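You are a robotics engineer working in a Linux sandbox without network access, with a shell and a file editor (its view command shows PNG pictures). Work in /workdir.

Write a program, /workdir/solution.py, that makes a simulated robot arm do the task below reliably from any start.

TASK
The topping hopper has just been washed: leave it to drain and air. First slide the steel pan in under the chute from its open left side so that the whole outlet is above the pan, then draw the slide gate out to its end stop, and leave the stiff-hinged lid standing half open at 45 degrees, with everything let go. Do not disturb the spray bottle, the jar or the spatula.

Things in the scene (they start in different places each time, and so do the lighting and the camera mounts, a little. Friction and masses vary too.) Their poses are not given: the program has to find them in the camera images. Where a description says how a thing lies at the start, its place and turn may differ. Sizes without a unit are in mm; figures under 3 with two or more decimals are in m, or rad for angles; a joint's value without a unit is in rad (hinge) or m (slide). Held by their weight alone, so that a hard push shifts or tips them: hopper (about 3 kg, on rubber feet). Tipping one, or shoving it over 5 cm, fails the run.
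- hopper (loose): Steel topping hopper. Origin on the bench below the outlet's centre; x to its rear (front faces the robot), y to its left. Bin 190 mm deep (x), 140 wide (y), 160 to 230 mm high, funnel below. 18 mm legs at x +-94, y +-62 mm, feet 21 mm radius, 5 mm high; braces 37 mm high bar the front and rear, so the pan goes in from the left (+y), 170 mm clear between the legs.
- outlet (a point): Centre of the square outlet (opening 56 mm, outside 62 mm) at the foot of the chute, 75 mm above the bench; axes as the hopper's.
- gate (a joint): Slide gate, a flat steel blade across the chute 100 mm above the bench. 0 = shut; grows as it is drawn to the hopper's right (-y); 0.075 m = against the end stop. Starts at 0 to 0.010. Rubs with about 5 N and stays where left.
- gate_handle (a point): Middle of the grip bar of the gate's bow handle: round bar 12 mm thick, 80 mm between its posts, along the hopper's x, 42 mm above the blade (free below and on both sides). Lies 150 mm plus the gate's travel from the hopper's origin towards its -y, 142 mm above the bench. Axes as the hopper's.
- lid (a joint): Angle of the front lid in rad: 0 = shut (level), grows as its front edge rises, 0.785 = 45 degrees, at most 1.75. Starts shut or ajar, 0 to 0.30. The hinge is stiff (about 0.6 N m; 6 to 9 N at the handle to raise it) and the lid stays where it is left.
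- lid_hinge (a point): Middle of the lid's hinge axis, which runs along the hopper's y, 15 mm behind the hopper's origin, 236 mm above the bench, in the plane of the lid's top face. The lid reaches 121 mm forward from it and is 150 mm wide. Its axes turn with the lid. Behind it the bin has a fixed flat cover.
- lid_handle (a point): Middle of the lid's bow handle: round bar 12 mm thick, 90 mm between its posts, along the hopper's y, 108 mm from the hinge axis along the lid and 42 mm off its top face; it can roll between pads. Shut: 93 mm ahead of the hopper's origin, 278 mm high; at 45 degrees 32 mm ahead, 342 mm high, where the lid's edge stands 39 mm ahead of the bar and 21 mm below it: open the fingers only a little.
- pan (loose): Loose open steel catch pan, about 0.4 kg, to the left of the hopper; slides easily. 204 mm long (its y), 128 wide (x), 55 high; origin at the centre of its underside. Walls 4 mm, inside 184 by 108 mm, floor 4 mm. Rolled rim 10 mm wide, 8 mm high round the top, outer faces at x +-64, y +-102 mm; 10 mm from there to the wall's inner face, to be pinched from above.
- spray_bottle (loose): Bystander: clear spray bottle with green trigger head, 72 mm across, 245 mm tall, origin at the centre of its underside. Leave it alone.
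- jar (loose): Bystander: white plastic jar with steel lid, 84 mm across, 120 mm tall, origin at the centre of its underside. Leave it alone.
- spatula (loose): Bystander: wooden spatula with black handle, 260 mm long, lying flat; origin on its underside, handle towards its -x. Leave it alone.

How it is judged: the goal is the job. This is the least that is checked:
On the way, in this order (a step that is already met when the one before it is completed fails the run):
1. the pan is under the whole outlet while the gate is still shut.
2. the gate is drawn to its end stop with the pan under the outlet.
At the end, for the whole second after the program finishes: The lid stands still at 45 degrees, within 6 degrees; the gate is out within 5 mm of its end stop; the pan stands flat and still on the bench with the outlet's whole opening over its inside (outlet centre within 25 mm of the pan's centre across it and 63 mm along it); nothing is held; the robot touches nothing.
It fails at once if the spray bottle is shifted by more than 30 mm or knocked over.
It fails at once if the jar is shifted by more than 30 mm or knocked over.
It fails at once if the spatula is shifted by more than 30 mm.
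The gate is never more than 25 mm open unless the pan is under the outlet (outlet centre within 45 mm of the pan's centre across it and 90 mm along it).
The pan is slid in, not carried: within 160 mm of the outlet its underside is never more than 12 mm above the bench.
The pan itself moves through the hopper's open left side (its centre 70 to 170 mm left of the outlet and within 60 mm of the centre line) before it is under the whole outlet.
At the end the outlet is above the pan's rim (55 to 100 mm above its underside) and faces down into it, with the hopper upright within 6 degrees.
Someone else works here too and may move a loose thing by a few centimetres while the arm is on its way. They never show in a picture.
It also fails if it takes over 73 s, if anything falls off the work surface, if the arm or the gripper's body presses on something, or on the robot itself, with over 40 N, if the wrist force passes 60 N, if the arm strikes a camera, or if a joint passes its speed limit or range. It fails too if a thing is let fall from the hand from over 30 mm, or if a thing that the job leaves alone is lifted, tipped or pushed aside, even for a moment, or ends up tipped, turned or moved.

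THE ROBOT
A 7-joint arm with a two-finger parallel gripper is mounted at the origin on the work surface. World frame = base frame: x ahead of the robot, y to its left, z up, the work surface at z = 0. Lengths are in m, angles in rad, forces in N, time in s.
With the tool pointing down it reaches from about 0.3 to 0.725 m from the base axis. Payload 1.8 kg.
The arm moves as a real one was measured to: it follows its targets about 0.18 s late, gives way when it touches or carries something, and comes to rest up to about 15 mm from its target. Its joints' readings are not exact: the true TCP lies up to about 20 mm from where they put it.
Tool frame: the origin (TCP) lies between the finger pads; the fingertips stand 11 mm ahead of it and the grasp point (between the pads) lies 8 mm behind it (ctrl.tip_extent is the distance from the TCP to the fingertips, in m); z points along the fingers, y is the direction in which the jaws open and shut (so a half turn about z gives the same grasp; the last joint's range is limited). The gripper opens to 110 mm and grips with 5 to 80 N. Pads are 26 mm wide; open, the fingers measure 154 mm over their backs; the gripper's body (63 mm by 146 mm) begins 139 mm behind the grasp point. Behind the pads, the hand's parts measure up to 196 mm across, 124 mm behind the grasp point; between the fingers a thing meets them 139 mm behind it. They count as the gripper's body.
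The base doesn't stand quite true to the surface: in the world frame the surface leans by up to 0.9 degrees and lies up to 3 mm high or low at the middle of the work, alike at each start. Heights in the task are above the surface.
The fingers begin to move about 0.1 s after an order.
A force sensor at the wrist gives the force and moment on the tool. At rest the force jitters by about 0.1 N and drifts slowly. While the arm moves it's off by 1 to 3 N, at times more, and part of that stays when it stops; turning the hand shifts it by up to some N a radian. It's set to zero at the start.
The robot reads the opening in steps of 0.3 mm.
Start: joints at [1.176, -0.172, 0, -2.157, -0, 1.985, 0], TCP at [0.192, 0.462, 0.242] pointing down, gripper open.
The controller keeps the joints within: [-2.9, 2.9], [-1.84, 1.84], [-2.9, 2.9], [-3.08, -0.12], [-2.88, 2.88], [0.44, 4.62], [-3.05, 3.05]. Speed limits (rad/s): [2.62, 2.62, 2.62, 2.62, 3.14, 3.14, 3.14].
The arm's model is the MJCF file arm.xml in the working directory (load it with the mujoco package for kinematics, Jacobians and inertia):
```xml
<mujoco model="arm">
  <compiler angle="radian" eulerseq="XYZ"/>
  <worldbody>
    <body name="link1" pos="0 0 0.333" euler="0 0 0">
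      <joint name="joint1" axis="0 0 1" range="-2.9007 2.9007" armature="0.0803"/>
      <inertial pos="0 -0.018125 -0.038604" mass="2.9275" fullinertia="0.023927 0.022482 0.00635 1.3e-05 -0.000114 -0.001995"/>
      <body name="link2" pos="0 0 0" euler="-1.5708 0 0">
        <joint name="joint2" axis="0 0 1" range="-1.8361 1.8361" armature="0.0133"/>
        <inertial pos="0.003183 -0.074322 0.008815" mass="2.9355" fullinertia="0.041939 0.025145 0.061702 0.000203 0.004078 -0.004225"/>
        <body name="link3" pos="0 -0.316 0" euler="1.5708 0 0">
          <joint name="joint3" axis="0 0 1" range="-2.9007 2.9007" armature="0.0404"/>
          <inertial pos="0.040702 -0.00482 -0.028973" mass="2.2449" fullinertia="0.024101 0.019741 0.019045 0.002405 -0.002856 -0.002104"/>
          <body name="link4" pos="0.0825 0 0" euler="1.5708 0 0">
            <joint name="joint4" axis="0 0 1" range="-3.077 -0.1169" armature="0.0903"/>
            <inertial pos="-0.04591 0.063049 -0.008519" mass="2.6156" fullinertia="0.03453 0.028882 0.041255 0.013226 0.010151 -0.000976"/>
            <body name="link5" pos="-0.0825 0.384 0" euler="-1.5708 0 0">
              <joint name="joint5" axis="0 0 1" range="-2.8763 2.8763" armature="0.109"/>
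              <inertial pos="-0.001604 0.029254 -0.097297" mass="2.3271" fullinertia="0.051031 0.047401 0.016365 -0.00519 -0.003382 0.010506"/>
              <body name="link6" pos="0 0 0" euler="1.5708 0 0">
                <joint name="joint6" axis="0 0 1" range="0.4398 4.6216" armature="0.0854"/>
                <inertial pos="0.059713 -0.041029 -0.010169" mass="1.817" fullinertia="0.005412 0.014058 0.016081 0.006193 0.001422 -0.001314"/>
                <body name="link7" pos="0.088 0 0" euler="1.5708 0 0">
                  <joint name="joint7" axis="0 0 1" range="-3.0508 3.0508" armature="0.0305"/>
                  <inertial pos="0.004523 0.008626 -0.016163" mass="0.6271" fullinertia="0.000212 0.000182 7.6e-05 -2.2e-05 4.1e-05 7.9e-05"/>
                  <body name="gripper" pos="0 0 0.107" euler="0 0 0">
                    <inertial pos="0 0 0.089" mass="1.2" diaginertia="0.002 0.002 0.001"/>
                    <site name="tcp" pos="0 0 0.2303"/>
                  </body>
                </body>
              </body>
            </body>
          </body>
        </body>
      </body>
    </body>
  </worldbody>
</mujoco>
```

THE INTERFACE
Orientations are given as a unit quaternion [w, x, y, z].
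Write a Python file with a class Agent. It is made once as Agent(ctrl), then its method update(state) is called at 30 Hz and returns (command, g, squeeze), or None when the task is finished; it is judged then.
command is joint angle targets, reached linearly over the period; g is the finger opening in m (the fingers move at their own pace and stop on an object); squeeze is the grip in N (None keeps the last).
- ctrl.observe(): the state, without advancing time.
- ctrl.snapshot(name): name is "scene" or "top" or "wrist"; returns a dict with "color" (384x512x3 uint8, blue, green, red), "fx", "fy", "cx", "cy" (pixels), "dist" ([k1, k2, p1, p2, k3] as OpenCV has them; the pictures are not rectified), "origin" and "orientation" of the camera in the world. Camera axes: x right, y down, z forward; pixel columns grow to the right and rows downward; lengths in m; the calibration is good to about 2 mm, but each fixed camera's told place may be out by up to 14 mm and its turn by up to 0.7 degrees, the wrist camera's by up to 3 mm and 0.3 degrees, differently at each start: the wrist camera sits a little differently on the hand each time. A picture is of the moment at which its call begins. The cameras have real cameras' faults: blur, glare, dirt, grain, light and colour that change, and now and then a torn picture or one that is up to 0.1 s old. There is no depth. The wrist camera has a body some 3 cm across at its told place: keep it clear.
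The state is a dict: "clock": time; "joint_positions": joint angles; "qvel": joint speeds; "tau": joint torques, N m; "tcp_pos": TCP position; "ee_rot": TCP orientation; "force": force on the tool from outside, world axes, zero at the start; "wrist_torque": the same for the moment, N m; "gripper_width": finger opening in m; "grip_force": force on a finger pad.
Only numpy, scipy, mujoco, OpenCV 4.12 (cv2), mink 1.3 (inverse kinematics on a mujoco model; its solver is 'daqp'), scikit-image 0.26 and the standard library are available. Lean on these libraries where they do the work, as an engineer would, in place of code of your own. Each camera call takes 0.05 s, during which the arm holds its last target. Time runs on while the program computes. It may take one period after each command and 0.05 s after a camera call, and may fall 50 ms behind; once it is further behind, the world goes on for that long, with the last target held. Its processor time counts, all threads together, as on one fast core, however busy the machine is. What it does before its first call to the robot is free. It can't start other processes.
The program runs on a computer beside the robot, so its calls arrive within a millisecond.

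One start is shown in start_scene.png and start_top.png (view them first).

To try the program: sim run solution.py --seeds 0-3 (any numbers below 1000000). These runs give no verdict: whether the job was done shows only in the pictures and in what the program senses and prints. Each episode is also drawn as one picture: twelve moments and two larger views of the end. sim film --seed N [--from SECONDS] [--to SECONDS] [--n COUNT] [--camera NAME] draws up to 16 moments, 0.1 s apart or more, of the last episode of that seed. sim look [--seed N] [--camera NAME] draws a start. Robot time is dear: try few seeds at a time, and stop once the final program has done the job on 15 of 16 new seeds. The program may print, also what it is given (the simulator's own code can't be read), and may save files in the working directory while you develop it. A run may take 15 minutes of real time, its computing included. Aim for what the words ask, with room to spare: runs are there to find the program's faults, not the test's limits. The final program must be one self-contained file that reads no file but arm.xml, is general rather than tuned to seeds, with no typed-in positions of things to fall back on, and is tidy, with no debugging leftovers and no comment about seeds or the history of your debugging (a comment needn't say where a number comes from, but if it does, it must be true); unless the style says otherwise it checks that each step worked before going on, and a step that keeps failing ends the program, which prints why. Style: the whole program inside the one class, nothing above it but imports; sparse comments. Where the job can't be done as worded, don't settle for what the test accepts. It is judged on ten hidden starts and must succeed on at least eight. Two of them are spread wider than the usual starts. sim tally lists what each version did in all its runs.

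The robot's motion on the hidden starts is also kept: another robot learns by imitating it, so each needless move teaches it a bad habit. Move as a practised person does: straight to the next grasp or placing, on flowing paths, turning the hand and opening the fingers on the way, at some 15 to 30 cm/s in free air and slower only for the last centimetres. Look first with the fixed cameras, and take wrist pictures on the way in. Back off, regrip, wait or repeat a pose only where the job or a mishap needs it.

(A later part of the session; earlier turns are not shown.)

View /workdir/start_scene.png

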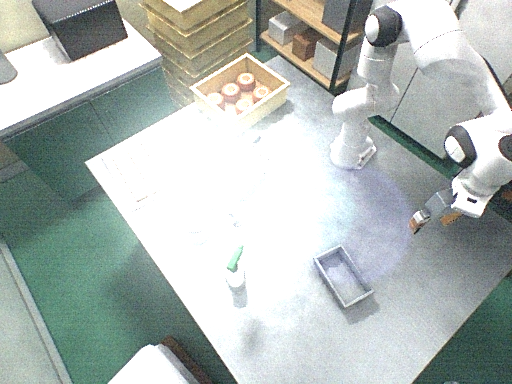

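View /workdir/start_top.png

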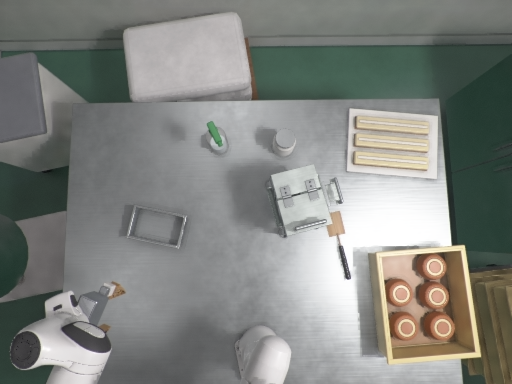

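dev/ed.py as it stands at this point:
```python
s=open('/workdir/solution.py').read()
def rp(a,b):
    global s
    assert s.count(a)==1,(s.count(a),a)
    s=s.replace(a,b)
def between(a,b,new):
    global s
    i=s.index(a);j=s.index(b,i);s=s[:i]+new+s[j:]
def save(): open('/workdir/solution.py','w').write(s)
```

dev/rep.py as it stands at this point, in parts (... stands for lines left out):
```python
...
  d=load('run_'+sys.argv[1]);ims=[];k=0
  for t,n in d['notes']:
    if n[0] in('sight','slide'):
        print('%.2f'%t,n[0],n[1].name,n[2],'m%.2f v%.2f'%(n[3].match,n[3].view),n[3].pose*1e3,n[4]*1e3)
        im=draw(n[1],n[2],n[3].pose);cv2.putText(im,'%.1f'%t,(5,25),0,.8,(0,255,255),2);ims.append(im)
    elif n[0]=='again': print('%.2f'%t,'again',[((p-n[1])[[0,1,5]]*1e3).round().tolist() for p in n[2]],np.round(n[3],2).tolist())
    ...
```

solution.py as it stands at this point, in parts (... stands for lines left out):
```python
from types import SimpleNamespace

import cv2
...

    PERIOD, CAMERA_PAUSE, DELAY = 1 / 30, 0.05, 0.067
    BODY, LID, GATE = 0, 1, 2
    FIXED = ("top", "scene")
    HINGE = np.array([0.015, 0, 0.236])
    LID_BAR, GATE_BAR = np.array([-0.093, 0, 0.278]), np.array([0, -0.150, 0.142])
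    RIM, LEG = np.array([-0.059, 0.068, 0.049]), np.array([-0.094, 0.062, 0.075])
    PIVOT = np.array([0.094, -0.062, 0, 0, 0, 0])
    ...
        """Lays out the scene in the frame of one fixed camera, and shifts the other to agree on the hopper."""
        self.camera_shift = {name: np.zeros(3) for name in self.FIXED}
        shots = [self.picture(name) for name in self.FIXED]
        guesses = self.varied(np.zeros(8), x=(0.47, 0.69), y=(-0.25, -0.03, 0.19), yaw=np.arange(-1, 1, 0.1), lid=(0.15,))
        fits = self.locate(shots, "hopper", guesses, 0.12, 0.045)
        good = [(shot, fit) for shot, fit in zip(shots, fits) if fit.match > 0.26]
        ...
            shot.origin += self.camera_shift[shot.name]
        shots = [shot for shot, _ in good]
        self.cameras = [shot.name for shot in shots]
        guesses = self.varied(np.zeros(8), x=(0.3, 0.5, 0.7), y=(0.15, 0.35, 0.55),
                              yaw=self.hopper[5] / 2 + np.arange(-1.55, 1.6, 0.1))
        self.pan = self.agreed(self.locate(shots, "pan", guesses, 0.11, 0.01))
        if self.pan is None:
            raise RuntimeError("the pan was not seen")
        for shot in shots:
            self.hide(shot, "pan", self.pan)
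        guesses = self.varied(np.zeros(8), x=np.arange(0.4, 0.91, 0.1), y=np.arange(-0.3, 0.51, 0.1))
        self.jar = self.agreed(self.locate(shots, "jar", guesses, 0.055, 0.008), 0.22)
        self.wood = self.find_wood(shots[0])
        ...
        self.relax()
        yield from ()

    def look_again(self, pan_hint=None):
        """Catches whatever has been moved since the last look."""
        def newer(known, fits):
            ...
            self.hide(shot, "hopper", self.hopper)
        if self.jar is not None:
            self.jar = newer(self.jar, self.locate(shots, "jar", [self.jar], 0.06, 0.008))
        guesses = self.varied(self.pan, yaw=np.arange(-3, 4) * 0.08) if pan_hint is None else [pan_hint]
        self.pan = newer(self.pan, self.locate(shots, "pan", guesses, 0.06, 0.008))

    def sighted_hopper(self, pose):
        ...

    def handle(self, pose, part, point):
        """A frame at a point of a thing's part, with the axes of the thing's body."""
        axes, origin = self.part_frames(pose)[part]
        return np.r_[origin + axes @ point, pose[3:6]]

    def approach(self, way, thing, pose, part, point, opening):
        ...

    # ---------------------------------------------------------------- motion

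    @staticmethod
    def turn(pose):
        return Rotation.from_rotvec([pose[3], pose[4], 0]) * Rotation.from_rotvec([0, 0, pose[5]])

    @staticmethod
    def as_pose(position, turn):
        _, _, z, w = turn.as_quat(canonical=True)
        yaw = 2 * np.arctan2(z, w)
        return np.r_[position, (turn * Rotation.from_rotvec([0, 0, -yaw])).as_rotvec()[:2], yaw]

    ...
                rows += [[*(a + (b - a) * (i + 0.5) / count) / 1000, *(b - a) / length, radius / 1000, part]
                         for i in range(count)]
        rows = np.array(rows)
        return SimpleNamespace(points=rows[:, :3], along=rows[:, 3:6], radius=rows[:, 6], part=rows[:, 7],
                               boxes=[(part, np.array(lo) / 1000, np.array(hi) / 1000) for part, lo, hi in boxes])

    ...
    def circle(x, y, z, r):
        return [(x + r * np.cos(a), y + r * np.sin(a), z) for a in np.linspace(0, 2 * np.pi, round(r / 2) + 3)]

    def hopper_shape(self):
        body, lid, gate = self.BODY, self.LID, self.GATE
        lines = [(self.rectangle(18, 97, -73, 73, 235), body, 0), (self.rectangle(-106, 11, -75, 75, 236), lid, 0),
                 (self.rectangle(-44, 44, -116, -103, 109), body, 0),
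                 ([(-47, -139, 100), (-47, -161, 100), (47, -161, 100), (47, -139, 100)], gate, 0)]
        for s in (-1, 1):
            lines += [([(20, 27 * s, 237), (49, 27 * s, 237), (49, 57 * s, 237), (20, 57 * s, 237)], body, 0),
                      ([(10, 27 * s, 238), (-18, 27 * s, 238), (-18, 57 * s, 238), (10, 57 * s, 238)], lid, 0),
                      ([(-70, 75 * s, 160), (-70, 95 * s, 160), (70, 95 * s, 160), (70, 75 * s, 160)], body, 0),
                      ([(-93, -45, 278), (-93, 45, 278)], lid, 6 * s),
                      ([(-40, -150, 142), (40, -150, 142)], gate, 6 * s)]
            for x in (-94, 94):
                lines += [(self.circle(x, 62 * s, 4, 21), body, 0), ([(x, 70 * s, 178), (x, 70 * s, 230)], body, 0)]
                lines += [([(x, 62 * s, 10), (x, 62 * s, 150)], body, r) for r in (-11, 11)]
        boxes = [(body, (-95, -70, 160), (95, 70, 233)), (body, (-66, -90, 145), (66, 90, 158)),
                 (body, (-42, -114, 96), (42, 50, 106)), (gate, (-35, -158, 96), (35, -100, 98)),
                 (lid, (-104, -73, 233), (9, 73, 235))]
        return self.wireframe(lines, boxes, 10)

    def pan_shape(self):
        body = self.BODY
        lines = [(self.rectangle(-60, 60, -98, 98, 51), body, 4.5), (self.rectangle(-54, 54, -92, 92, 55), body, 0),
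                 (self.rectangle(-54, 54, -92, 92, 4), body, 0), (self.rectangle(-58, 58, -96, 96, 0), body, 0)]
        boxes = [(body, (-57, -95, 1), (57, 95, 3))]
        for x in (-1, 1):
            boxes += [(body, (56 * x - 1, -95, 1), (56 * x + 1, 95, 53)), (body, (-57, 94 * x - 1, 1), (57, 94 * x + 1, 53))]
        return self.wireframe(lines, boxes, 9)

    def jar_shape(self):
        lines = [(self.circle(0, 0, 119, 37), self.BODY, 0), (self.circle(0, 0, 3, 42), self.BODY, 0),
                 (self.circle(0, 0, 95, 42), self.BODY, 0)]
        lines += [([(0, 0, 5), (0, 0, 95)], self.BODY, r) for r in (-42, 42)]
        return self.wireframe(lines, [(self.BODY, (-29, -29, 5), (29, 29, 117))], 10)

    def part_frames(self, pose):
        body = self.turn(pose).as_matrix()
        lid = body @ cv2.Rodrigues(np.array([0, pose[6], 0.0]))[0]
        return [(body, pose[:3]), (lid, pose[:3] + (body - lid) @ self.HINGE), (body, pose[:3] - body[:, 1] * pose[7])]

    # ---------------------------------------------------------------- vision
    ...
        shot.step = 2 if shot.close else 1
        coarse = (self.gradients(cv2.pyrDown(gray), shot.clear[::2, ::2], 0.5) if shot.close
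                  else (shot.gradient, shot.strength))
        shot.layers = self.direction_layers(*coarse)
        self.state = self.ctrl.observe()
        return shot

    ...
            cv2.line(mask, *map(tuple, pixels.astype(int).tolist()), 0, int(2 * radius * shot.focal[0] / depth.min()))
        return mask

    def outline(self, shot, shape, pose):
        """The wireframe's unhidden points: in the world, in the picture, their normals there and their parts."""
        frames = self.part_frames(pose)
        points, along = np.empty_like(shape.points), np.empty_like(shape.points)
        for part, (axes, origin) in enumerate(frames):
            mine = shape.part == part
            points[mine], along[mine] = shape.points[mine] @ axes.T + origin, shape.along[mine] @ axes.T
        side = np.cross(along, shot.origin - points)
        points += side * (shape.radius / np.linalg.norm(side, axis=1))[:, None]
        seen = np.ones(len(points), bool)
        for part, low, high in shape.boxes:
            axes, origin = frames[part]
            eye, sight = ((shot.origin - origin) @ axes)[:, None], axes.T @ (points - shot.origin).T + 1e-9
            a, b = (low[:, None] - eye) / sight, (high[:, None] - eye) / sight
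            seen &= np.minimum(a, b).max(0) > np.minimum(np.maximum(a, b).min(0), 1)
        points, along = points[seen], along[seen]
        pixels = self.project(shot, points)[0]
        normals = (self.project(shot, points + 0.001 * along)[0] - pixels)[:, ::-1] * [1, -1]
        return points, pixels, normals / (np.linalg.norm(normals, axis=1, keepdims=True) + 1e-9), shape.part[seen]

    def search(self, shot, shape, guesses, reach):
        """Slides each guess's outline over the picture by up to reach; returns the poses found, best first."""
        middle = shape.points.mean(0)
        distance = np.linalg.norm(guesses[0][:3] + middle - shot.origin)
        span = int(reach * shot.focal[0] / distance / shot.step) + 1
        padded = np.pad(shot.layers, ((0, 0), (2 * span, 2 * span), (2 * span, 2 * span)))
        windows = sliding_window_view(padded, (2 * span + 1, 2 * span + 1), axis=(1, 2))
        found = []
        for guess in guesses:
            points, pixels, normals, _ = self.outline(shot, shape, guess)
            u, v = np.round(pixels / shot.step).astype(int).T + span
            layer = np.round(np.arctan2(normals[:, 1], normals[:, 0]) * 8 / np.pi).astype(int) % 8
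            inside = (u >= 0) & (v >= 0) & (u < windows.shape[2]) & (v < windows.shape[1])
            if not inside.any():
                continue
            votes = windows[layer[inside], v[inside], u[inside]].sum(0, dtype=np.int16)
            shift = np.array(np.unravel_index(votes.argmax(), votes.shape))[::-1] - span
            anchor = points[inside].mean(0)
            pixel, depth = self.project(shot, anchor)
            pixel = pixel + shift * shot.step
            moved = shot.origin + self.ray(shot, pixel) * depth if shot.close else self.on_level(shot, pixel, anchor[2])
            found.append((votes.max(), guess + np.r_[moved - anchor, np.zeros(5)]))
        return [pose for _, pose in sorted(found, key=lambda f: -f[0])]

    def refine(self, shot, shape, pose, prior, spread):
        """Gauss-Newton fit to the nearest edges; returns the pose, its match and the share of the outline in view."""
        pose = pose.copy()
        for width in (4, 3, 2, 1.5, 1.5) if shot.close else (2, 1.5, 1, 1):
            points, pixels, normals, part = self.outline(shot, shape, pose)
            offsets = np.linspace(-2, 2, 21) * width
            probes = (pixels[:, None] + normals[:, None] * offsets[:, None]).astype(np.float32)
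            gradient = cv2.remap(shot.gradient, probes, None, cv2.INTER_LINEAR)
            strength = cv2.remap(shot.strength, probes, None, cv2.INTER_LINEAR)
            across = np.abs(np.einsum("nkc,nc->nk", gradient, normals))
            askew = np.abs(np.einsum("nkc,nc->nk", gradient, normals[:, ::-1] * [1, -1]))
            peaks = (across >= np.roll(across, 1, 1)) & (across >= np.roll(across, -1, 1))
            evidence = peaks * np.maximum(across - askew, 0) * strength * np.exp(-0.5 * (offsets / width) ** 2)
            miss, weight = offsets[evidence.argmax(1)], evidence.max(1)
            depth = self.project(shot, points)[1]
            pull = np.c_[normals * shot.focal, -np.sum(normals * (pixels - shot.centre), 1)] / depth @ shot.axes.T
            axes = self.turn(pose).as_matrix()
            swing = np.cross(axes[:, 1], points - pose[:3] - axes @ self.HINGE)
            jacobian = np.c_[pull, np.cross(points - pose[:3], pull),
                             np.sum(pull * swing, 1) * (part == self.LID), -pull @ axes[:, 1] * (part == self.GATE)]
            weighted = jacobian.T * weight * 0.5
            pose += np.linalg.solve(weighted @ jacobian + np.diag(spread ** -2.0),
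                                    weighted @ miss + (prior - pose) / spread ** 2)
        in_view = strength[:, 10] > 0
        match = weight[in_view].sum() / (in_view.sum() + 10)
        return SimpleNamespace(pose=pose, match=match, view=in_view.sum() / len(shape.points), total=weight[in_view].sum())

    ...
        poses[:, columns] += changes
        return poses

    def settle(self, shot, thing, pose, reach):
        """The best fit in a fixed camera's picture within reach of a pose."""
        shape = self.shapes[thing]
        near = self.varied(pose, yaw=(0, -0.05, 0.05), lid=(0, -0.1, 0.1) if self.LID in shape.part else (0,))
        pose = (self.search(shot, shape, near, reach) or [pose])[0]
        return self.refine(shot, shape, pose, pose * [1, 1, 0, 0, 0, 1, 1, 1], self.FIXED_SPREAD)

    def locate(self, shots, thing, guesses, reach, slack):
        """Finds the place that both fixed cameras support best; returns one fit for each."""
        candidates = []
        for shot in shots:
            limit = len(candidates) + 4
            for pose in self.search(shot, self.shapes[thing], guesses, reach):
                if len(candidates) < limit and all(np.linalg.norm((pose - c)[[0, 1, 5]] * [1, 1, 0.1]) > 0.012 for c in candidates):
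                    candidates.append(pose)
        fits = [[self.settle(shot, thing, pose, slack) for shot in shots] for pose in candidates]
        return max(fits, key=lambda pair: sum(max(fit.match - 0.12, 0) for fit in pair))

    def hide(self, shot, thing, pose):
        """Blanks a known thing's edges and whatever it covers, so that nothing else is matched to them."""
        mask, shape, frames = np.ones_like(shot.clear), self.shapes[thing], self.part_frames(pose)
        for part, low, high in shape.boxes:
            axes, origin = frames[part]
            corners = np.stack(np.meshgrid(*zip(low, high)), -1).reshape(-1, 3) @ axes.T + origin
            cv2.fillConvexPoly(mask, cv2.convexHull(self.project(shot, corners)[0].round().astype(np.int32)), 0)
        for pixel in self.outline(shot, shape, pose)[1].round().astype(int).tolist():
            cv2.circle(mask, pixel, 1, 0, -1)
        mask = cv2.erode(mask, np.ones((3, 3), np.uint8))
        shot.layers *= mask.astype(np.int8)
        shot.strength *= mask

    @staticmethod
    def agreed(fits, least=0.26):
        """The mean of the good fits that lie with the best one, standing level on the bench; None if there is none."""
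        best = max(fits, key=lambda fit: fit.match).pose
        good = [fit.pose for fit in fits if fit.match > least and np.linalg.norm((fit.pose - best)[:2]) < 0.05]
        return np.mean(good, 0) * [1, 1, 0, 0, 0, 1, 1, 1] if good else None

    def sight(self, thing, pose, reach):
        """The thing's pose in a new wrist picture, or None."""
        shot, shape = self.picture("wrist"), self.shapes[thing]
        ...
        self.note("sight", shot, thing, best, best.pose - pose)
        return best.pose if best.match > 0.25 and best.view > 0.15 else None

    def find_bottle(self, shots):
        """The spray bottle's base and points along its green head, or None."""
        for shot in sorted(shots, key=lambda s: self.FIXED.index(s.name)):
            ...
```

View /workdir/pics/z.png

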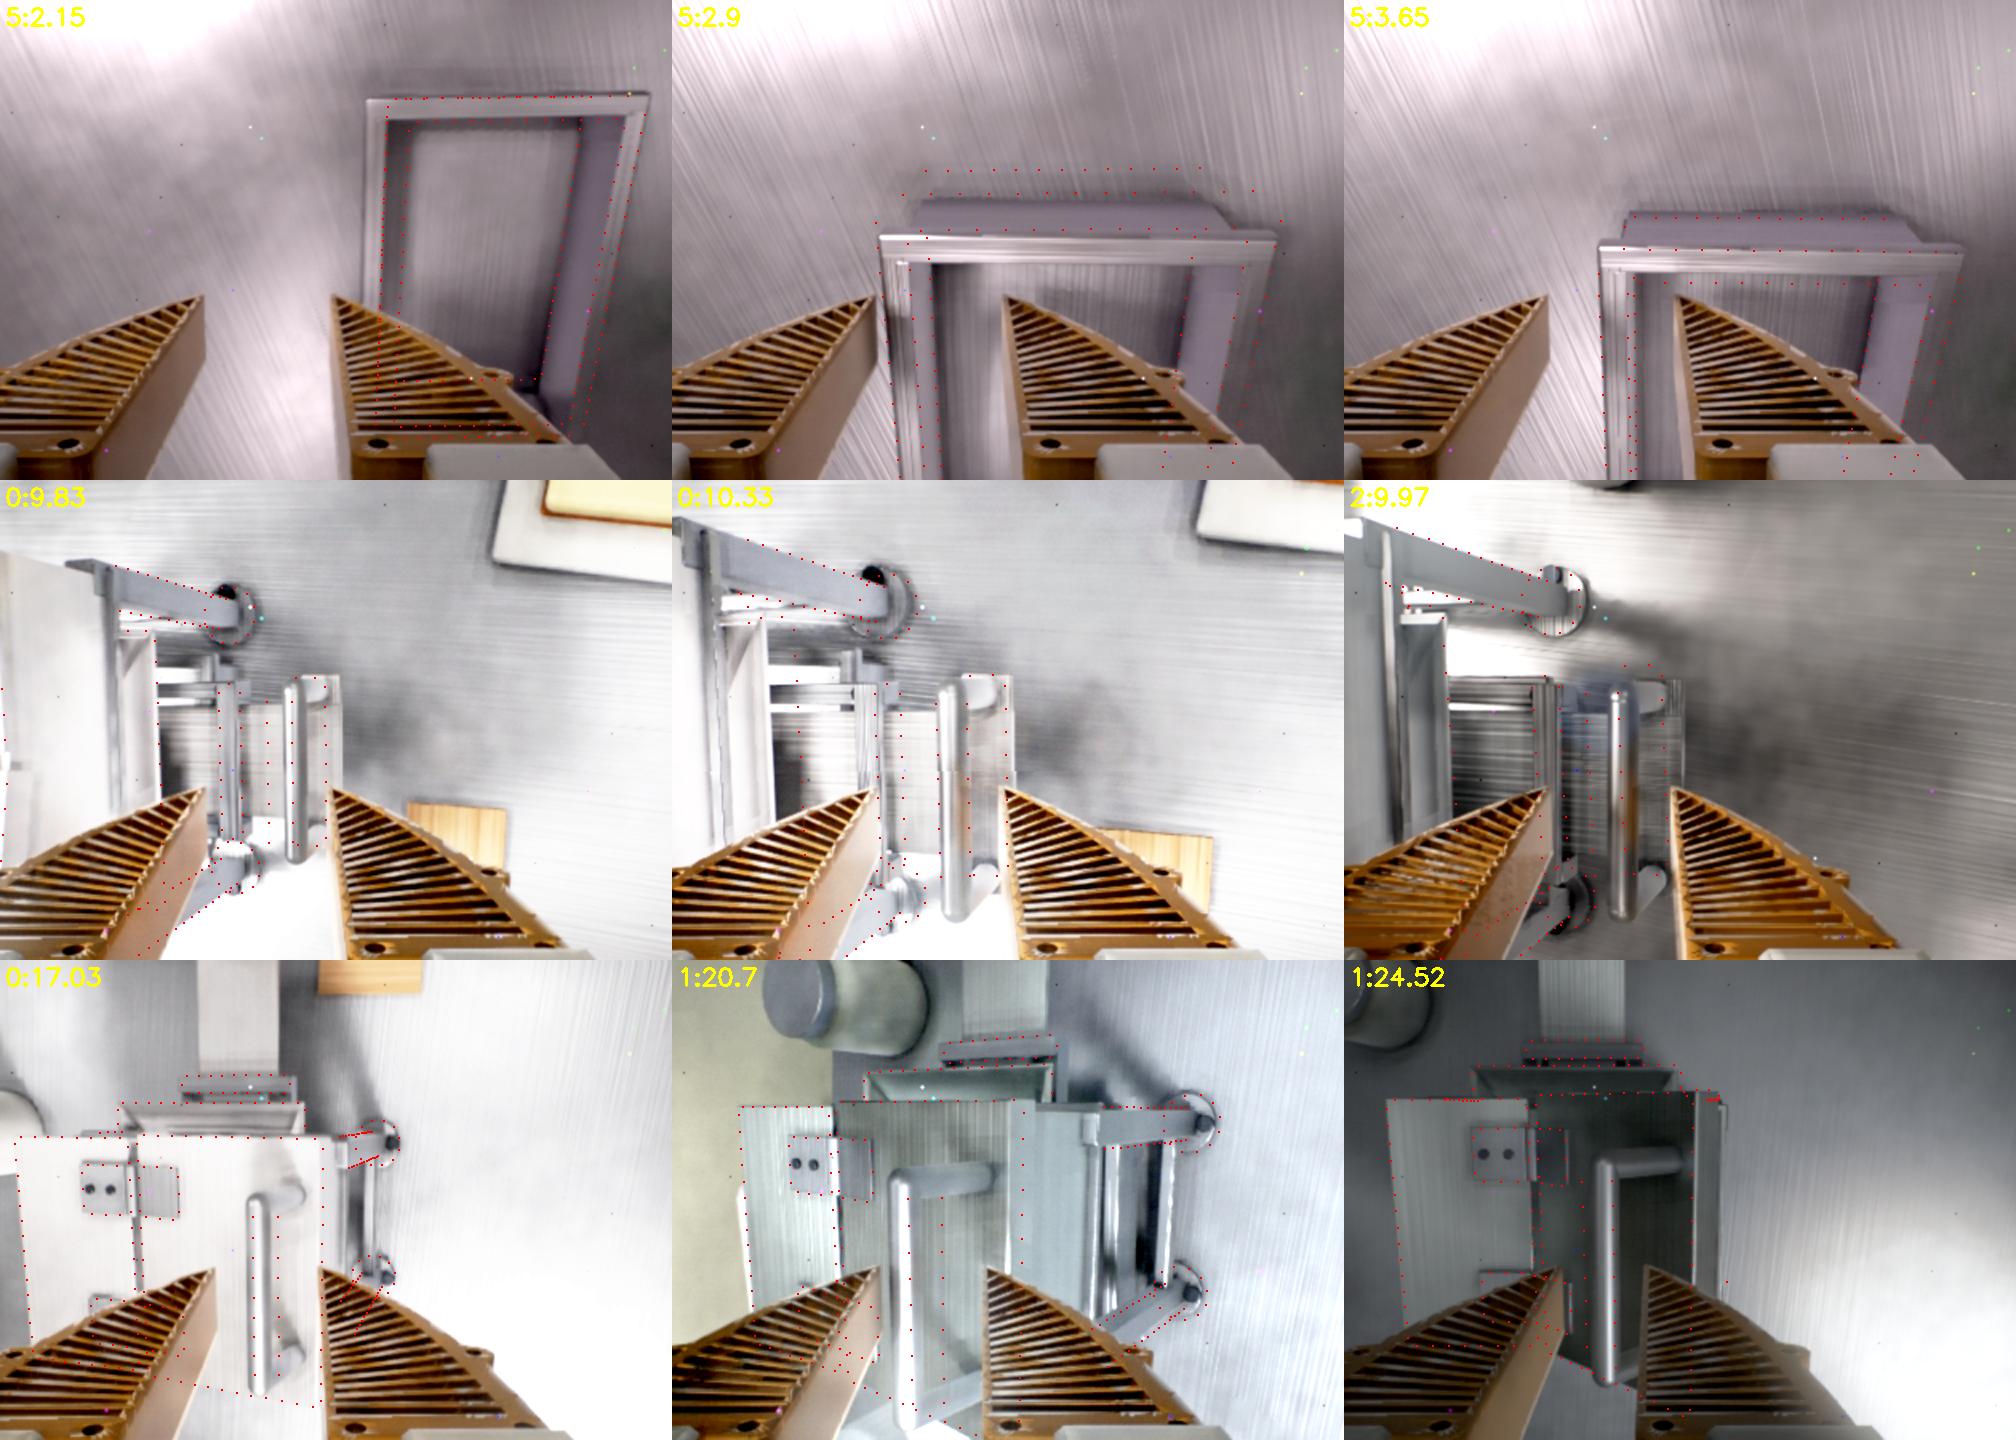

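```bash
cd /workdir/dev; python - <<'E'
from ed import *
between("        return SimpleNamespace(points=rows","    @staticmethod\n    def rectangle",'''        box_part, low, high = map(np.array, zip(*boxes))
        return SimpleNamespace(points=rows[:, :3], along=rows[:, 3:6], radius=rows[:, 6], part=rows[:, 7].astype(int),
                               box_part=box_part, low=low / 1000, high=high / 1000)

''')
between("    def hopper_shape","    def jar_shape",'''    def hopper_shape(self):
        body, lid, gate = self.BODY, self.LID, self.GATE
        lines = [(self.rectangle(18, 97, -73, 73, 235), body, 0), (self.rectangle(-106, 11, -75, 75, 236), lid, 0),
                 (self.rectangle(-44, 44, -116, -103, 109), body, 0),
                 ([(-47, -140, 99), (-47, -161, 99), (47, -161, 99), (47, -140, 99)], gate, 0)]
        boxes = [(body, (-93, -68, 160), (93, 68, 233)), (body, (-66, -90, 148), (66, 90, 158)),
                 (body, (-42, -114, 96), (42, 50, 106)), (gate, (-31, -158, 95), (31, -60, 97)),
                 (lid, (-104, -73, 233), (9, 73, 235))]
        for s in (-1, 1):
            lines += [([(20, 27 * s, 237), (49, 27 * s, 237), (49, 57 * s, 237), (20, 57 * s, 237)], body, 0),
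                      ([(10, 27 * s, 238), (-18, 27 * s, 238), (-18, 57 * s, 238), (10, 57 * s, 238)], lid, 0),
                      ([(-70, 75 * s, 160), (-70, 95 * s, 160), (70, 95 * s, 160), (70, 75 * s, 160)], body, 0),
                      ([(-93, -45, 242), (-93, -45, 278), (-93, 45, 278), (-93, 45, 242)], lid, 6 * s),
                      ([(-40, -150, 106), (-40, -150, 142), (40, -150, 142), (40, -150, 106)], gate, 6 * s)]
            for x in (-94, 94):
                lines += [(self.circle(x, 62 * s, 4, 21), body, 0)]
                lines += [([(x + a, 62 * s + b, 10), (x + a, 62 * s + b, 150)], body, 0) for a in (-9, 9) for b in (-9, 9)]
                boxes += [(body, (x - 8, 62 * s - 8, 5), (x + 8, 62 * s + 8, 160))]
        return self.wireframe(lines, boxes, 11)

    def pan_shape(self):
        body = self.BODY
        lines = [(self.rectangle(-x, x, -x - 38, x + 38, z), body, 0)
                 for x, z in ((63.5, 54.5), (63.5, 47.5), (54, 55), (54, 4), (58, 0))]
        boxes = [(body, (-57, -95, 1), (57, 95, 3))]
        for s in (-1, 1):
            for x, half, z in ((56, 1, 1), (59, 4, 48)):
                boxes += [(body, (x * s - half, -95, z), (x * s + half, 95, 54)),
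                          (body, (-57, (x + 38) * s - half, z), (57, (x + 38) * s + half, 54))]
        return self.wireframe(lines, boxes, 10)

''')
between("    def outline(","    def refine(",'''    def outline(self, shot, shape, pose):
        """The wireframe's unhidden points: in the world, in the picture, their normals there and their parts."""
        axes, origins = self.part_frames(pose)
        points = np.einsum("nij,nj->ni", axes[shape.part], shape.points) + origins[shape.part]
        along = np.einsum("nij,nj->ni", axes[shape.part], shape.along)
        side = np.cross(along, shot.origin - points)
        points += side * (shape.radius / np.linalg.norm(side, axis=1))[:, None]
        eye = np.einsum("pi,pij->pj", shot.origin - origins, axes)[shape.box_part]
        slopes = 1 / (axes.transpose(0, 2, 1) @ (points - shot.origin).T + 1e-9)[shape.box_part]
        a, b = (shape.low - eye)[..., None] * slopes, (shape.high - eye)[..., None] * slopes
        seen = (np.minimum(a, b).max(1) > np.minimum(np.maximum(a, b).min(1), 1)).all(0)
        points, along = points[seen], along[seen]
        pixels = self.project(shot, points)[0]
        normals = (self.project(shot, points + 0.001 * along)[0] - pixels)[:, ::-1] * [1, -1]
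        return points, pixels, normals / (np.linalg.norm(normals, axis=1, keepdims=True) + 1e-9), shape.part[seen]

    @staticmethod
    def layer_of(normals, turned=0.0):
        return np.round((np.arctan2(normals[:, 1], normals[:, 0]) - turned) * 8 / np.pi).astype(int) % 8

    def search(self, shot, shape, pose, reach, yaws, heights=(0,)):
        """Slides the outline, turned and raised in each way, over the picture; returns each way's best (votes, pose)."""
        points, _, normals, _ = self.outline(shot, shape, pose)
        middle = points.mean(0)
        span = min(int(reach * shot.focal[0] / np.linalg.norm(middle - shot.origin) / shot.step) + 1, self.BORDER // 2)
        windows = sliding_window_view(shot.layers, (2 * span + 1, 2 * span + 1), axis=(1, 2))
        found = []
        for yaw, height in product(yaws, heights):
            trial = (points - pose[:3]) @ cv2.Rodrigues(np.array([0, 0, -yaw], float))[0] + pose[:3] + [0, 0, height]
            u, v = np.round(self.project(shot, trial)[0] / shot.step).astype(int).T + self.BORDER - span
            inside = (u >= 0) & (v >= 0) & (u < windows.shape[2]) & (v < windows.shape[1])
            if not inside.any():
                continue
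            votes = windows[self.layer_of(normals[inside], yaw), v[inside], u[inside]].sum(0, dtype=np.int16)
            shift = np.array(np.unravel_index(votes.argmax(), votes.shape))[::-1] - span
            middle = trial[inside].mean(0)
            pixel, depth = self.project(shot, middle)
            pixel = pixel + shift * shot.step
            moved = shot.origin + self.ray(shot, pixel) * depth if shot.close else self.on_level(shot, pixel, middle[2])
            found.append((votes.max(), pose + np.r_[moved - middle + [0, 0, height], 0, 0, yaw, 0, 0]))
        return found

    @staticmethod
    def leading(found, count, apart):
        """The poses with the most votes, leaving out those close to a better one."""
        poses = []
        for _, pose in sorted(found, key=lambda f: -f[0]):
            if all(np.linalg.norm((pose - other)[[0, 1, 2, 5]] * [1, 1, 0.5, 0.1]) > apart for other in poses):
                poses.append(pose)
                if len(poses) == count:
                    break
        return poses

    def scan_joints(self, shot, shape, pose, lid_reach):
        """Sets the lid and the gate to where their edges gather the most votes, leaning to where they were."""
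        points, _, normals, parts = self.outline(shot, shape, pose)
        axes, origins = self.part_frames(pose)
        axis, hinge, steps = axes[0, :, 1], origins[0] + axes[0] @ self.HINGE, np.linspace(-1, 1, 41)
        swings = Rotation.from_rotvec(np.outer(steps * lid_reach, axis)).as_matrix().transpose(0, 2, 1)
        pose = pose.copy()
        for part, reach, trials in ((self.LID, lid_reach, hinge + (points[parts == self.LID] - hinge) @ swings),
                                    (self.GATE, 0.008, points[parts == self.GATE] - 0.008 * steps[:, None, None] * axis)):
            pixels = np.round(self.project(shot, trials)[0] / shot.step).astype(int) + self.BORDER
            u, v = np.moveaxis(np.clip(pixels, 0, np.array(shot.layers.shape[:0:-1]) - 1), -1, 0)
            votes = shot.layers[self.layer_of(normals[parts == part]), v, u].sum(1)
            pose[5 + part] += reach * steps[(votes - 120 * abs(steps)).argmax()]
        return pose

''')
rp("        return [(body, pose[:3]), (lid, pose[:3] + (body - lid) @ self.HINGE), (body, pose[:3] - body[:, 1] * pose[7])]","        return np.array([body, lid, body]), pose[:3] + [np.zeros(3), (body - lid) @ self.HINGE, -body[:, 1] * pose[7]]")
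rp('''        axes, origin = self.part_frames(pose)[part]
        return np.r_[origin + axes @ point, pose[3:6]]''','''        axes, origins = self.part_frames(pose)
        return np.r_[origins[part] + axes[part] @ point, pose[3:6]]''')
rp("from types import","from itertools import product\nfrom types import")
rp('    FIXED = ("top", "scene")\n','    FIXED = ("top", "scene")\n    BORDER = 100\n')
rp("        shot.layers = self.direction_layers(*coarse)\n","        shot.layers = np.pad(self.direction_layers(*coarse), ((0, 0), (self.BORDER,) * 2, (self.BORDER,) * 2))\n")
between("    @staticmethod\n    def varied","    @staticmethod\n    def agreed",'''    def settle(self, shot, thing, pose, reach):
        """The best fit in a fixed camera's picture within reach of a pose."""
        shape = self.shapes[thing]
        pose = (self.leading(self.search(shot, shape, pose, reach, (0, -0.04, 0.04, -0.08, 0.08)), 1, 0) or [pose])[0]
        if thing == "hopper":
            pose = self.scan_joints(shot, shape, pose, 0.16)
        return self.refine(shot, shape, pose, pose * [1, 1, 0, 0, 0, 1, 1, 1], self.FIXED_SPREAD)

    def locate(self, shots, thing, guesses, reach, slack):
        """Finds the place near the guesses that the fixed cameras together support best; returns a fit for each."""
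        yaws, candidates = (0,) if thing == "jar" else (0, -0.1, 0.1), []
        for shot in shots:
            found = [f for guess in guesses for f in self.search(shot, self.shapes[thing], guess, reach, yaws)]
            candidates += self.leading(found, 4, 0.012)
        fits = [[self.settle(shot, thing, pose, slack) for shot in shots] for pose in candidates]
        return max(fits, key=lambda pair: sum(max(fit.match - 0.12, 0) for fit in pair), default=[])

    def hide(self, shot, thing, pose):
        """Blanks a known thing's edges and whatever it covers, so that nothing else is matched to them."""
        mask, shape, (axes, origins) = np.ones_like(shot.clear), self.shapes[thing], self.part_frames(pose)
        for part, low, high in zip(shape.box_part, shape.low, shape.high):
            corners = np.array(list(product(*zip(low, high)))) @ axes[part].T + origins[part]
            cv2.fillConvexPoly(mask, cv2.convexHull(self.project(shot, corners)[0].round().astype(np.int32)), 0)
        for pixel in self.outline(shot, shape, pose)[1].round().astype(int).tolist():
            cv2.circle(mask, pixel, 1, 0, -1)
        mask = cv2.erode(mask, np.ones((3, 3), np.uint8))
        shot.layers *= np.pad(mask, self.BORDER).astype(np.int8)
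        shot.strength *= mask

''')
between("    def sight(","    def find_bottle",'''    def sight(self, thing, pose, trust):
        """The thing's pose in a new wrist picture, or None. The more trust, the better a far fit must be to win."""
        shot, shape = self.picture("wrist"), self.shapes[thing]
        yaws = (0, -0.07, 0.07, -0.14, 0.14) if thing == "pan" else (0, -0.06, 0.06)
        wide = self.search(shot, shape, pose, 0.06, yaws, np.array([-0.012, 0, 0.012]) + (0.5 * trust - 0.5) * pose[2])
        starts = [pose]
        for start in self.leading(wide, 2, 0.008):
            starts += self.leading(self.search(shot, shape, start, 0.007, (0, -0.03, 0.03), np.arange(-2, 3) * 0.005), 2, 0.003)
        fits = []
        for start in starts:
            if thing == "hopper":
                start = self.scan_joints(shot, shape, start, 0.2 - 0.1 * trust)
            fits.append(self.refine(shot, shape, start, pose, self.WRIST_SPREAD))

        def merit(fit):
            jump = np.linalg.norm((fit.pose - pose)[[0, 1, 2, 5]] * [1, 1, 1, 0.12])
            return fit.total * (1 - trust * min(0.25, 18 * jump))

        best = max(fits, key=merit)
        self.note("sight", shot, thing, best, best.pose - pose)
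        return best.pose if best.match > 0.25 and best.view > 0.12 else None

''')
rp('guesses = self.varied(np.zeros(8), x=(0.47, 0.69), y=(-0.25, -0.03, 0.19), yaw=np.arange(-1, 1, 0.1), lid=(0.15,))','guesses = self.grid((0.47, 0.69), (-0.25, -0.03, 0.19), np.arange(-0.9, 1, 0.3), lid=0.15)')
rp('''guesses = self.varied(np.zeros(8), x=(0.3, 0.5, 0.7), y=(0.15, 0.35, 0.55),
                              yaw=self.hopper[5] / 2 + np.arange(-1.55, 1.6, 0.1))''','guesses = self.grid((0.3, 0.5, 0.7), (0.15, 0.35, 0.55), self.hopper[5] / 2 + np.arange(-1.35, 1.4, 0.3))')
rp('guesses = self.varied(np.zeros(8), x=np.arange(0.4, 0.91, 0.1), y=np.arange(-0.3, 0.51, 0.1))','guesses = self.grid(np.arange(0.4, 0.91, 0.1), np.arange(-0.3, 0.51, 0.1), [0])')
rp("    def look_again(",'''    @staticmethod
    def grid(xs, ys, yaws, lid=0.0):
        return [np.array([x, y, 0, 0, 0, yaw, lid, 0]) for x, y, yaw in product(xs, ys, yaws)]

    def look_again(''')
rp("        guesses = self.varied(self.pan, yaw=np.arange(-3, 4) * 0.08) if pan_hint is None else [pan_hint]\n","        guesses = [self.pan if pan_hint is None else pan_hint]\n")
rp("        best = max(fits, key=lambda fit: fit.match).pose\n        good = [fit.pose for fit in fits if fit.match > least and np.linalg.norm((fit.pose - best)[:2]) < 0.05]\n","        good = [fit.pose for fit in sorted(fits, key=lambda fit: -fit.match) if fit.match > least]\n        good = [pose for pose in good if np.linalg.norm((pose - good[0])[:2]) < 0.05]\n")
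save()
E
cat > replay.py <<'E'
from rep import *
import time
def rebuild(shot):
    shot=type(shot)(**vars(shot));gray=cv2.cvtColor(shot.color,cv2.COLOR_BGR2GRAY).astype(np.float32)
    shot.gradient,shot.strength=a.gradients(gray,shot.clear,1. if shot.close else .6)
    c=a.gradients(cv2.pyrDown(gray),shot.clear[::2,::2],.5) if shot.close else (shot.gradient,shot.strength)
    shot.layers=np.pad(a.direction_layers(*c),((0,0),(100,100),(100,100)));return shot
if __name__=='__main__':
  got=[];a.note=lambda *n:got.append(n)
  for s in sys.argv[1:]:
    d=load('run_'+s);last=-9;print('==',s);lat=[]
    for t,n in d['notes']:
        if n[0]=='sight':
            if t-last>.6: pose=n[3].pose-n[4];k=0;print()
            last=t;a.picture=lambda _:rebuild(n[1]);t0=time.process_time()
            r=a.sight(n[2],pose,min(k/3,1));b=got[-1][3];n[3]=b
            if r is not None: pose=r;k+=1
            print('%.2f'%t,n[2],'m%.2f v%.2f'%(b.match,b.view),b.pose*1e3,'%.0fms'%(1e3*(time.process_time()-t0)))
        if n[0]=='slide' and len(n[4])==8:
            e=n[3].pose-n[4];f=a.settle(rebuild(n[1]),'pan',e,.01);lat.append((n[1].name[0],round(f.match,2),*(1e3*a.compose(a.inverse(e[:6]),f.pose[:6])[:2]).round().tolist()))
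    print([(x[0],float(x[1]),*x[2:]) for x in lat]);pickle.dump(d,open(f'data/run_r{s}.pkl','wb'))
E
export OMP_NUM_THREADS=1; python replay.py 0 1 2 4 5
```

```text
== 0

1.68 pan m0.32 v0.53 [594.2 354.3  18.4  19.9  -5.7 164.1   0.    0. ] 26ms
1.93 pan m0.32 v0.57 [598.4 352.4  14.1  27.4  -6.  174.4   0.    0. ] 24ms
2.18 pan m0.41 v0.45 [598.8 349.6  10.   27.2  -8.  166.7   0.    0. ] 23ms
2.43 pan m0.39 v0.50 [597.4 349.3  10.6  17.1  -3.8 169.1   0.    0. ] 23ms
2.68 pan m0.38 v0.45 [595.9 350.7  14.1  10.5 -18.  168.2   0.    0. ] 23ms

9.08 hopper m0.37 v0.49 [ 510.3 -125.     7.3   18.9   -0.6   83.3  154.7    6.8] 30ms
9.33 hopper m0.32 v0.53 [ 510.3 -133.     7.9  -11.9   -5.5   81.6  103.8   10.9] 30ms
9.58 hopper m0.34 v0.43 [ 508.2 -132.2    3.   -22.6   -4.3   82.4  218.1   11.6] 30ms
9.83 hopper m0.34 v0.35 [ 507.9 -131.7    3.7  -26.6   -5.7   90.2  214.9   11.5] 31ms
10.08 hopper m0.30 v0.26 [ 507.8 -130.8    2.6  -31.2   -5.    95.5  214.9   10.2] 32ms
10.33 hopper m0.31 v0.26 [ 507.9 -130.6    2.4  -32.7   -5.    98.4  214.9   12.5] 32ms
10.58 hopper m0.32 v0.25 [ 508.  -130.6    2.5  -33.6   -2.7   88.2  214.9   11.2] 32ms

12.48 hopper m0.35 v0.24 [ 507.1 -134.1    4.5  -35.8   -7.9   97.5  171.3    7.4] 31ms
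12.73 hopper m0.32 v0.27 [ 507.3 -133.7    4.1  -37.7   -6.8   99.9  183.     7.4] 31ms
12.98 hopper m0.30 v0.24 [ 508.5 -131.6    1.6  -36.6   -8.6   87.7  183.     6.7] 32ms

16.28 hopper m0.33 v0.39 [ 511.  -131.8    3.7  -36.2   -7.2   79.4  145.    77.3] 30ms
16.53 hopper m0.34 v0.43 [ 511.  -130.    13.4  -31.6   -5.1   62.9  154.8   77.8] 31ms
16.78 hopper m0.30 v0.44 [ 511.5 -131.2   11.1  -30.4   -5.9   88.8  147.6   74.3] 32ms
17.03 hopper m0.34 v0.39 [ 512.7 -129.7   14.1  -29.7  -12.2   93.4  164.6   74.3] 32ms
17.28 hopper m0.36 v0.44 [ 515.  -129.4   14.1  -33.8  -14.9   83.5  160.2   74.3] 32ms
17.53 hopper m0.37 v0.42 [ 515.7 -128.4   14.   -32.9  -16.7   86.6  160.6   74.3] 32ms

19.62 hopper m0.36 v0.29 [ 518.3 -134.1   11.3  -42.5  -23.3   71.8  862.1   73.8] 30ms

20.40 hopper m0.37 v0.35 [ 518.4 -136.5    6.5  -53.2  -22.1   73.1  812.8   73.8] 30ms
[('s', 0.31, 8.0, -2.0), ('t', 0.31, -8.0, -4.0), ('s', 0.3, 11.0, -2.0), ('t', 0.36, 10.0, -2.0), ('s', 0.3, 7.0, 3.0), ('t', 0.3, 6.0, 6.0), ('s', 0.3, 2.0, -0.0)]
== 1

2.68 hopper m0.09 v0.18 [ 670.2   -4.2   -8.1   -0.2    0.3 -122.4  179.1   -0.3] 29ms
2.93 hopper m0.27 v0.16 [ 696.7  -39.7   -5.8    4.2   -6.1 -119.3  179.1   -0.3] 30ms
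3.18 hopper m0.29 v0.23 [ 695.4  -33.8    3.2    7.7   -8.5 -104.8  179.1   -0.3] 30ms
3.43 hopper m0.33 v0.26 [694.1 -29.9   3.   11.8  -8.1 -94.6 179.1  -0.3] 31ms
3.68 hopper m0.32 v0.24 [692.9 -29.1   5.9  12.7  -4.2 -93.8 179.1  -0.3] 32ms
3.93 hopper m0.32 v0.22 [692.1 -29.8   9.1   0.   -7.  -92.9 179.1  -0.3] 31ms
4.18 hopper m0.32 v0.23 [692.4 -30.3   9.5  -1.4 -10.3 -94.8 179.1  -0.3] 31ms

8.23 pan m0.46 v0.55 [519.3 221.    8.   -3.6   2.8 -51.2   0.    0. ] 23ms
8.48 pan m0.49 v0.49 [520.8 219.5   8.7  -9.7  -0.4 -50.    0.    0. ] 24ms
8.73 pan m0.44 v0.57 [522.1 219.3   9.2  -9.4  -2.5 -53.9   0.    0. ] 25ms
8.98 pan m0.41 v0.55 [522.3 218.1   9.2  -7.3   4.1 -56.8   0.    0. ] 25ms
9.23 pan m0.36 v0.44 [521.1 220.4  11.2  -5.5  -8.3 -54.1   0.    0. ] 24ms

14.98 hopper m0.36 v0.50 [669.3 -61.5   7.9  19.1  -0.6  63.  141.7   9.6] 29ms
15.23 hopper m0.30 v0.54 [669.3 -70.4   7.9 -17.4  -2.9  57.8 140.1   2.4] 30ms
15.48 hopper m0.32 v0.50 [669.3 -70.9   7.2 -25.5 -10.6  60.1 165.3   1.9] 31ms
15.73 hopper m0.34 v0.35 [668.3 -69.1   5.3 -31.5  -8.8  69.2 177.2   1.8] 32ms
15.98 hopper m0.30 v0.27 [668.6 -68.2   4.5 -35.6  -8.5  71.1 177.2   1.5] 32ms

19.45 hopper m0.34 v0.38 [673.2 -67.2  14.5 -30.7  -6.5  40.  125.7  74.6] 31ms
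19.70 hopper m0.33 v0.33 [671.9 -68.9  11.  -32.6  -1.2  69.7  76.8  75.2] 32ms
19.95 hopper m0.29 v0.43 [674.2 -67.5  13.5 -34.3  -0.3  65.8  85.7  74.7] 31ms
20.20 hopper m0.31 v0.44 [671.  -66.3  18.5 -29.3   2.7  80.8 101.1  74.7] 33ms
20.45 hopper m0.31 v0.48 [674.3 -65.1  15.3 -31.9   2.9  72.6 166.9  74.7] 32ms
20.70 hopper m0.31 v0.43 [672.9 -63.7  19.4 -28.3   0.8  75.3 174.   74.7] 32ms

23.05 hopper m0.39 v0.29 [676.  -70.8  11.2 -36.1  -3.2  61.2 886.1  71.4] 30ms

23.73 hopper m0.35 v0.29 [674.1 -71.6  12.5 -39.9  -4.4  71.9 751.   71.4] 30ms

24.52 hopper m0.36 v0.37 [674.1 -71.   13.4 -34.1  -4.5  59.1 777.   71.4] 30ms
[('s', 0.31, -6.0, 0.0), ('t', 0.34, -4.0, 3.0), ('s', 0.27, -7.0, 3.0), ('t', 0.31, 2.0, 6.0), ('s', 0.27, 12.0, 8.0), ('t', 0.18, -5.0, 22.0)]
== 2

1.54 pan m0.40 v0.42 [ 537.2  338.1    8.9   -2.5   -8.  -326.3    0.     0. ] 24ms
1.79 pan m0.42 v0.64 [ 537.3  335.5    7.7   -4.5  -17.7 -330.1    0.     0. ] 23ms
2.04 pan m0.41 v0.51 [ 535.3  335.4    8.8    0.5  -12.4 -329.     0.     0. ] 26ms
2.29 pan m0.35 v0.50 [ 534.7  336.2    9.3   -0.6  -20.1 -306.5    0.     0. ] 26ms
2.54 pan m0.32 v0.46 [ 533.4  335.5    7.8    1.4  -22.2 -311.6    0.     0. ] 27ms
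2.79 pan m0.36 v0.40 [ 532.5  335.9   11.    -9.4  -20.5 -311.     0.     0. ] 27ms

8.72 hopper m0.34 v0.49 [596.4 -25.9  11.4  -0.4  -4.6  99.3  84.3   0.8] 32ms
8.97 hopper m0.32 v0.54 [596.  -28.6   7.1 -24.3 -10.5  84.3  42.4  -4.6] 32ms
9.22 hopper m0.34 v0.44 [594.3 -27.5   5.9 -24.8 -11.3  90.4  89.5  -4.1] 32ms
9.47 hopper m0.30 v0.37 [593.2 -25.6   4.3 -28.9 -10.8  97.   56.1 -12.6] 33ms
9.72 hopper m0.29 v0.28 [593.3 -24.1   3.1 -32.  -16.7  99.9 122.2 -12.1] 33ms
9.97 hopper m0.29 v0.26 [593.6 -24.4   5.2 -30.4 -21.7 104.4 122.2 -13. ] 36ms

13.44 hopper m0.33 v0.40 [597.6 -20.3  10.9 -30.5  -8.7  61.6  56.   81.4] 34ms
13.69 hopper m0.41 v0.41 [594.7 -24.1   7.9 -30.1  -7.7 104.9  61.   77. ] 34ms
13.94 hopper m0.37 v0.43 [596.7 -21.3   9.5 -26.6  -9.   99.9  71.   76.6] 35ms
14.19 hopper m0.37 v0.39 [598.8 -19.3  11.4 -23.4 -12.4  99.4  74.2  76.6] 35ms
14.44 hopper m0.38 v0.45 [599.7 -17.4  12.5 -21.9 -16.7 103.7  82.2  76.6] 35ms

16.79 hopper m0.42 v0.30 [601.4 -22.4   5.2 -32.  -19.9  88.2 844.1  75.8] 32ms

17.88 hopper m0.39 v0.33 [601.2 -23.9  -1.4 -38.4 -20.8  83.6 800.1  75.8] 32ms
[('s', 0.36, 8.0, -14.0), ('t', 0.35, -7.0, 4.0), ('s', 0.36, 7.0, -0.0), ('t', 0.39, -5.0, 3.0), ('s', 0.37, 4.0, 0.0), ('t', 0.29, -2.0, 15.0)]
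== 4

1.52 pan m0.30 v0.40 [ 561.2  372.2  -12.7    5.4    0.8 -245.6    0.     0. ] 24ms
1.77 pan m0.37 v0.65 [ 544.4  381.3   -9.3    6.2   21.  -242.6    0.     0. ] 25ms
2.02 pan m0.47 v0.56 [ 540.6  382.2    9.5    6.2   13.1 -235.6    0.     0. ] 26ms
2.27 pan m0.46 v0.54 [ 540.   380.5    7.6    5.8   12.  -231.4    0.     0. ] 28ms
2.52 pan m0.40 v0.54 [ 538.6  381.3    7.9    4.6   14.9 -229.2    0.     0. ] 28ms

8.99 hopper m0.35 v0.51 [514.8 -97.    7.2 -18.8  -8.  -75.3 256.    4. ] 31ms
9.24 hopper m0.33 v0.51 [513.4 -98.8   4.9 -27.7  -9.  -86.1 235.    4.8] 31ms
9.49 hopper m0.36 v0.38 [510.8 -96.9   3.3 -27.2  -7.8 -77.7 288.1   4.6] 32ms
9.74 hopper m0.36 v0.30 [511.4 -94.8   3.1 -30.3  -9.1 -74.4 284.8   5.6] 32ms

13.59 hopper m0.34 v0.43 [511.9 -98.3   6.  -31.9  -9.6 -71.1 246.1  73.9] 32ms
13.84 hopper m0.36 v0.48 [513.8 -96.8   6.5 -29.6  -8.7 -78.9 251.   73.8] 33ms
14.07 hopper m0.34 v0.45 [516.4 -97.1   7.2 -34.8 -13.  -83.4 251.   69.3] 35ms
14.32 hopper m0.33 v0.43 [516.7 -96.    9.2 -35.7  -8.3 -81.9 271.1  69.3] 34ms

16.64 hopper m0.39 v0.28 [516.6 -98.5   4.5 -41.  -12.9 -80.9 785.8  68.6] 33ms

17.49 hopper m0.42 v0.35 [517.1 -99.2   5.5 -43.1 -16.4 -82.6 795.9  68.6] 33ms
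[('s', 0.33, -2.0, 2.0), ('t', 0.23, -10.0, -6.0), ('s', 0.33, 4.0, 11.0), ('t', 0.38, 3.0, 14.0), ('s', 0.37, -3.0, 3.0), ('t', 0.29, 7.0, -7.0), ('s', 0.34, -1.0, -9.0)]
== 5

1.65 pan m0.32 v0.44 [ 608.1  359.9  -31.     4.2   -2.6 -329.1    0.     0. ] 27ms
1.90 pan m0.35 v0.60 [ 603.3  347.2  -18.7    9.3   -2.  -329.2    0.     0. ] 26ms
2.15 pan m0.46 v0.50 [ 597.   353.5  -14.    -5.9    4.5 -331.6    0.     0. ] 27ms
2.40 pan m0.43 v0.55 [ 589.3  357.4    7.4   -8.3    0.9 -340.7    0.     0. ] 27ms
2.65 pan m0.41 v0.46 [ 585.9  360.9    9.6   -8.9  -17.  -321.8    0.     0. ] 27ms
2.90 pan m0.40 v0.35 [ 585.5  361.2   10.2  -11.1  -27.8 -320.1    0.     0. ] 28ms
3.15 pan m0.43 v0.37 [ 585.6  360.4    9.6  -12.9  -32.5 -321.8    0.     0. ] 28ms
3.40 pan m0.43 v0.39 [ 585.8  360.7   10.3  -14.2  -32.1 -321.2    0.     0. ] 28ms
3.65 pan m0.40 v0.38 [ 585.9  361.2   10.4  -11.9  -34.2 -320.3    0.     0. ] 29ms
3.90 pan m0.41 v0.38 [ 586.3  361.1   10.7  -11.5  -35.4 -317.5    0.     0. ] 27ms

10.73 hopper m0.32 v0.47 [ 633.3 -190.7    9.8  -15.    -0.2 -271.5   13.4    1.2] 31ms
10.98 hopper m0.33 v0.54 [ 634.2 -193.1    6.8  -29.2   -5.3 -272.5   -7.5   -0.3] 31ms
11.23 hopper m0.34 v0.43 [ 633.  -191.8    5.8  -32.7   -6.2 -275.    -0.   -10.1] 32ms
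11.48 hopper m0.34 v0.37 [ 632.7 -190.7    5.   -36.1   -5.2 -267.7   17.7  -12.8] 33ms
11.73 hopper m0.31 v0.27 [ 633.2 -188.8    4.2  -35.4   -3.  -266.4   41.9  -12.6] 33ms

15.07 hopper m0.36 v0.38 [ 630.4 -193.3    9.8  -35.6   -2.9 -257.7   -6.4   74.4] 36ms
15.32 hopper m0.33 v0.34 [ 632.8 -191.6   10.1  -35.1   -0.1 -254.5   -3.1   75.1] 35ms
15.57 hopper m0.30 v0.43 [ 635.  -188.5   11.8  -31.5   -0.  -258.   -51.3   75.3] 35ms
15.82 hopper m0.32 v0.40 [ 633.1 -183.5   13.   -22.2    2.3 -245.     2.3   75.3] 35ms
16.07 hopper m0.35 v0.48 [ 633.9 -182.9   15.6  -23.9   -0.7 -257.9    4.2   75.3] 34ms

18.55 hopper m0.38 v0.30 [ 638.6 -198.    -7.8  -49.1   -1.2 -278.3  647.2   71.9] 31ms

19.33 hopper m0.39 v0.34 [ 632.6 -196.     8.4  -44.7   -8.2 -270.9  813.9   71.9] 29ms
[('s', 0.35, -3.0, 3.0), ('t', 0.35, 7.0, 1.0), ('s', 0.33, -3.0, 14.0), ('t', 0.33, 4.0, -1.0), ('s', 0.31, -4.0, -11.0), ('t', 0.36, 5.0, 0.0), ('s', 0.32, -1.0, 2.0), ('t', 0.42, 3.0, 7.0), ('s', 0.36, -1.0, 3.0)]
```

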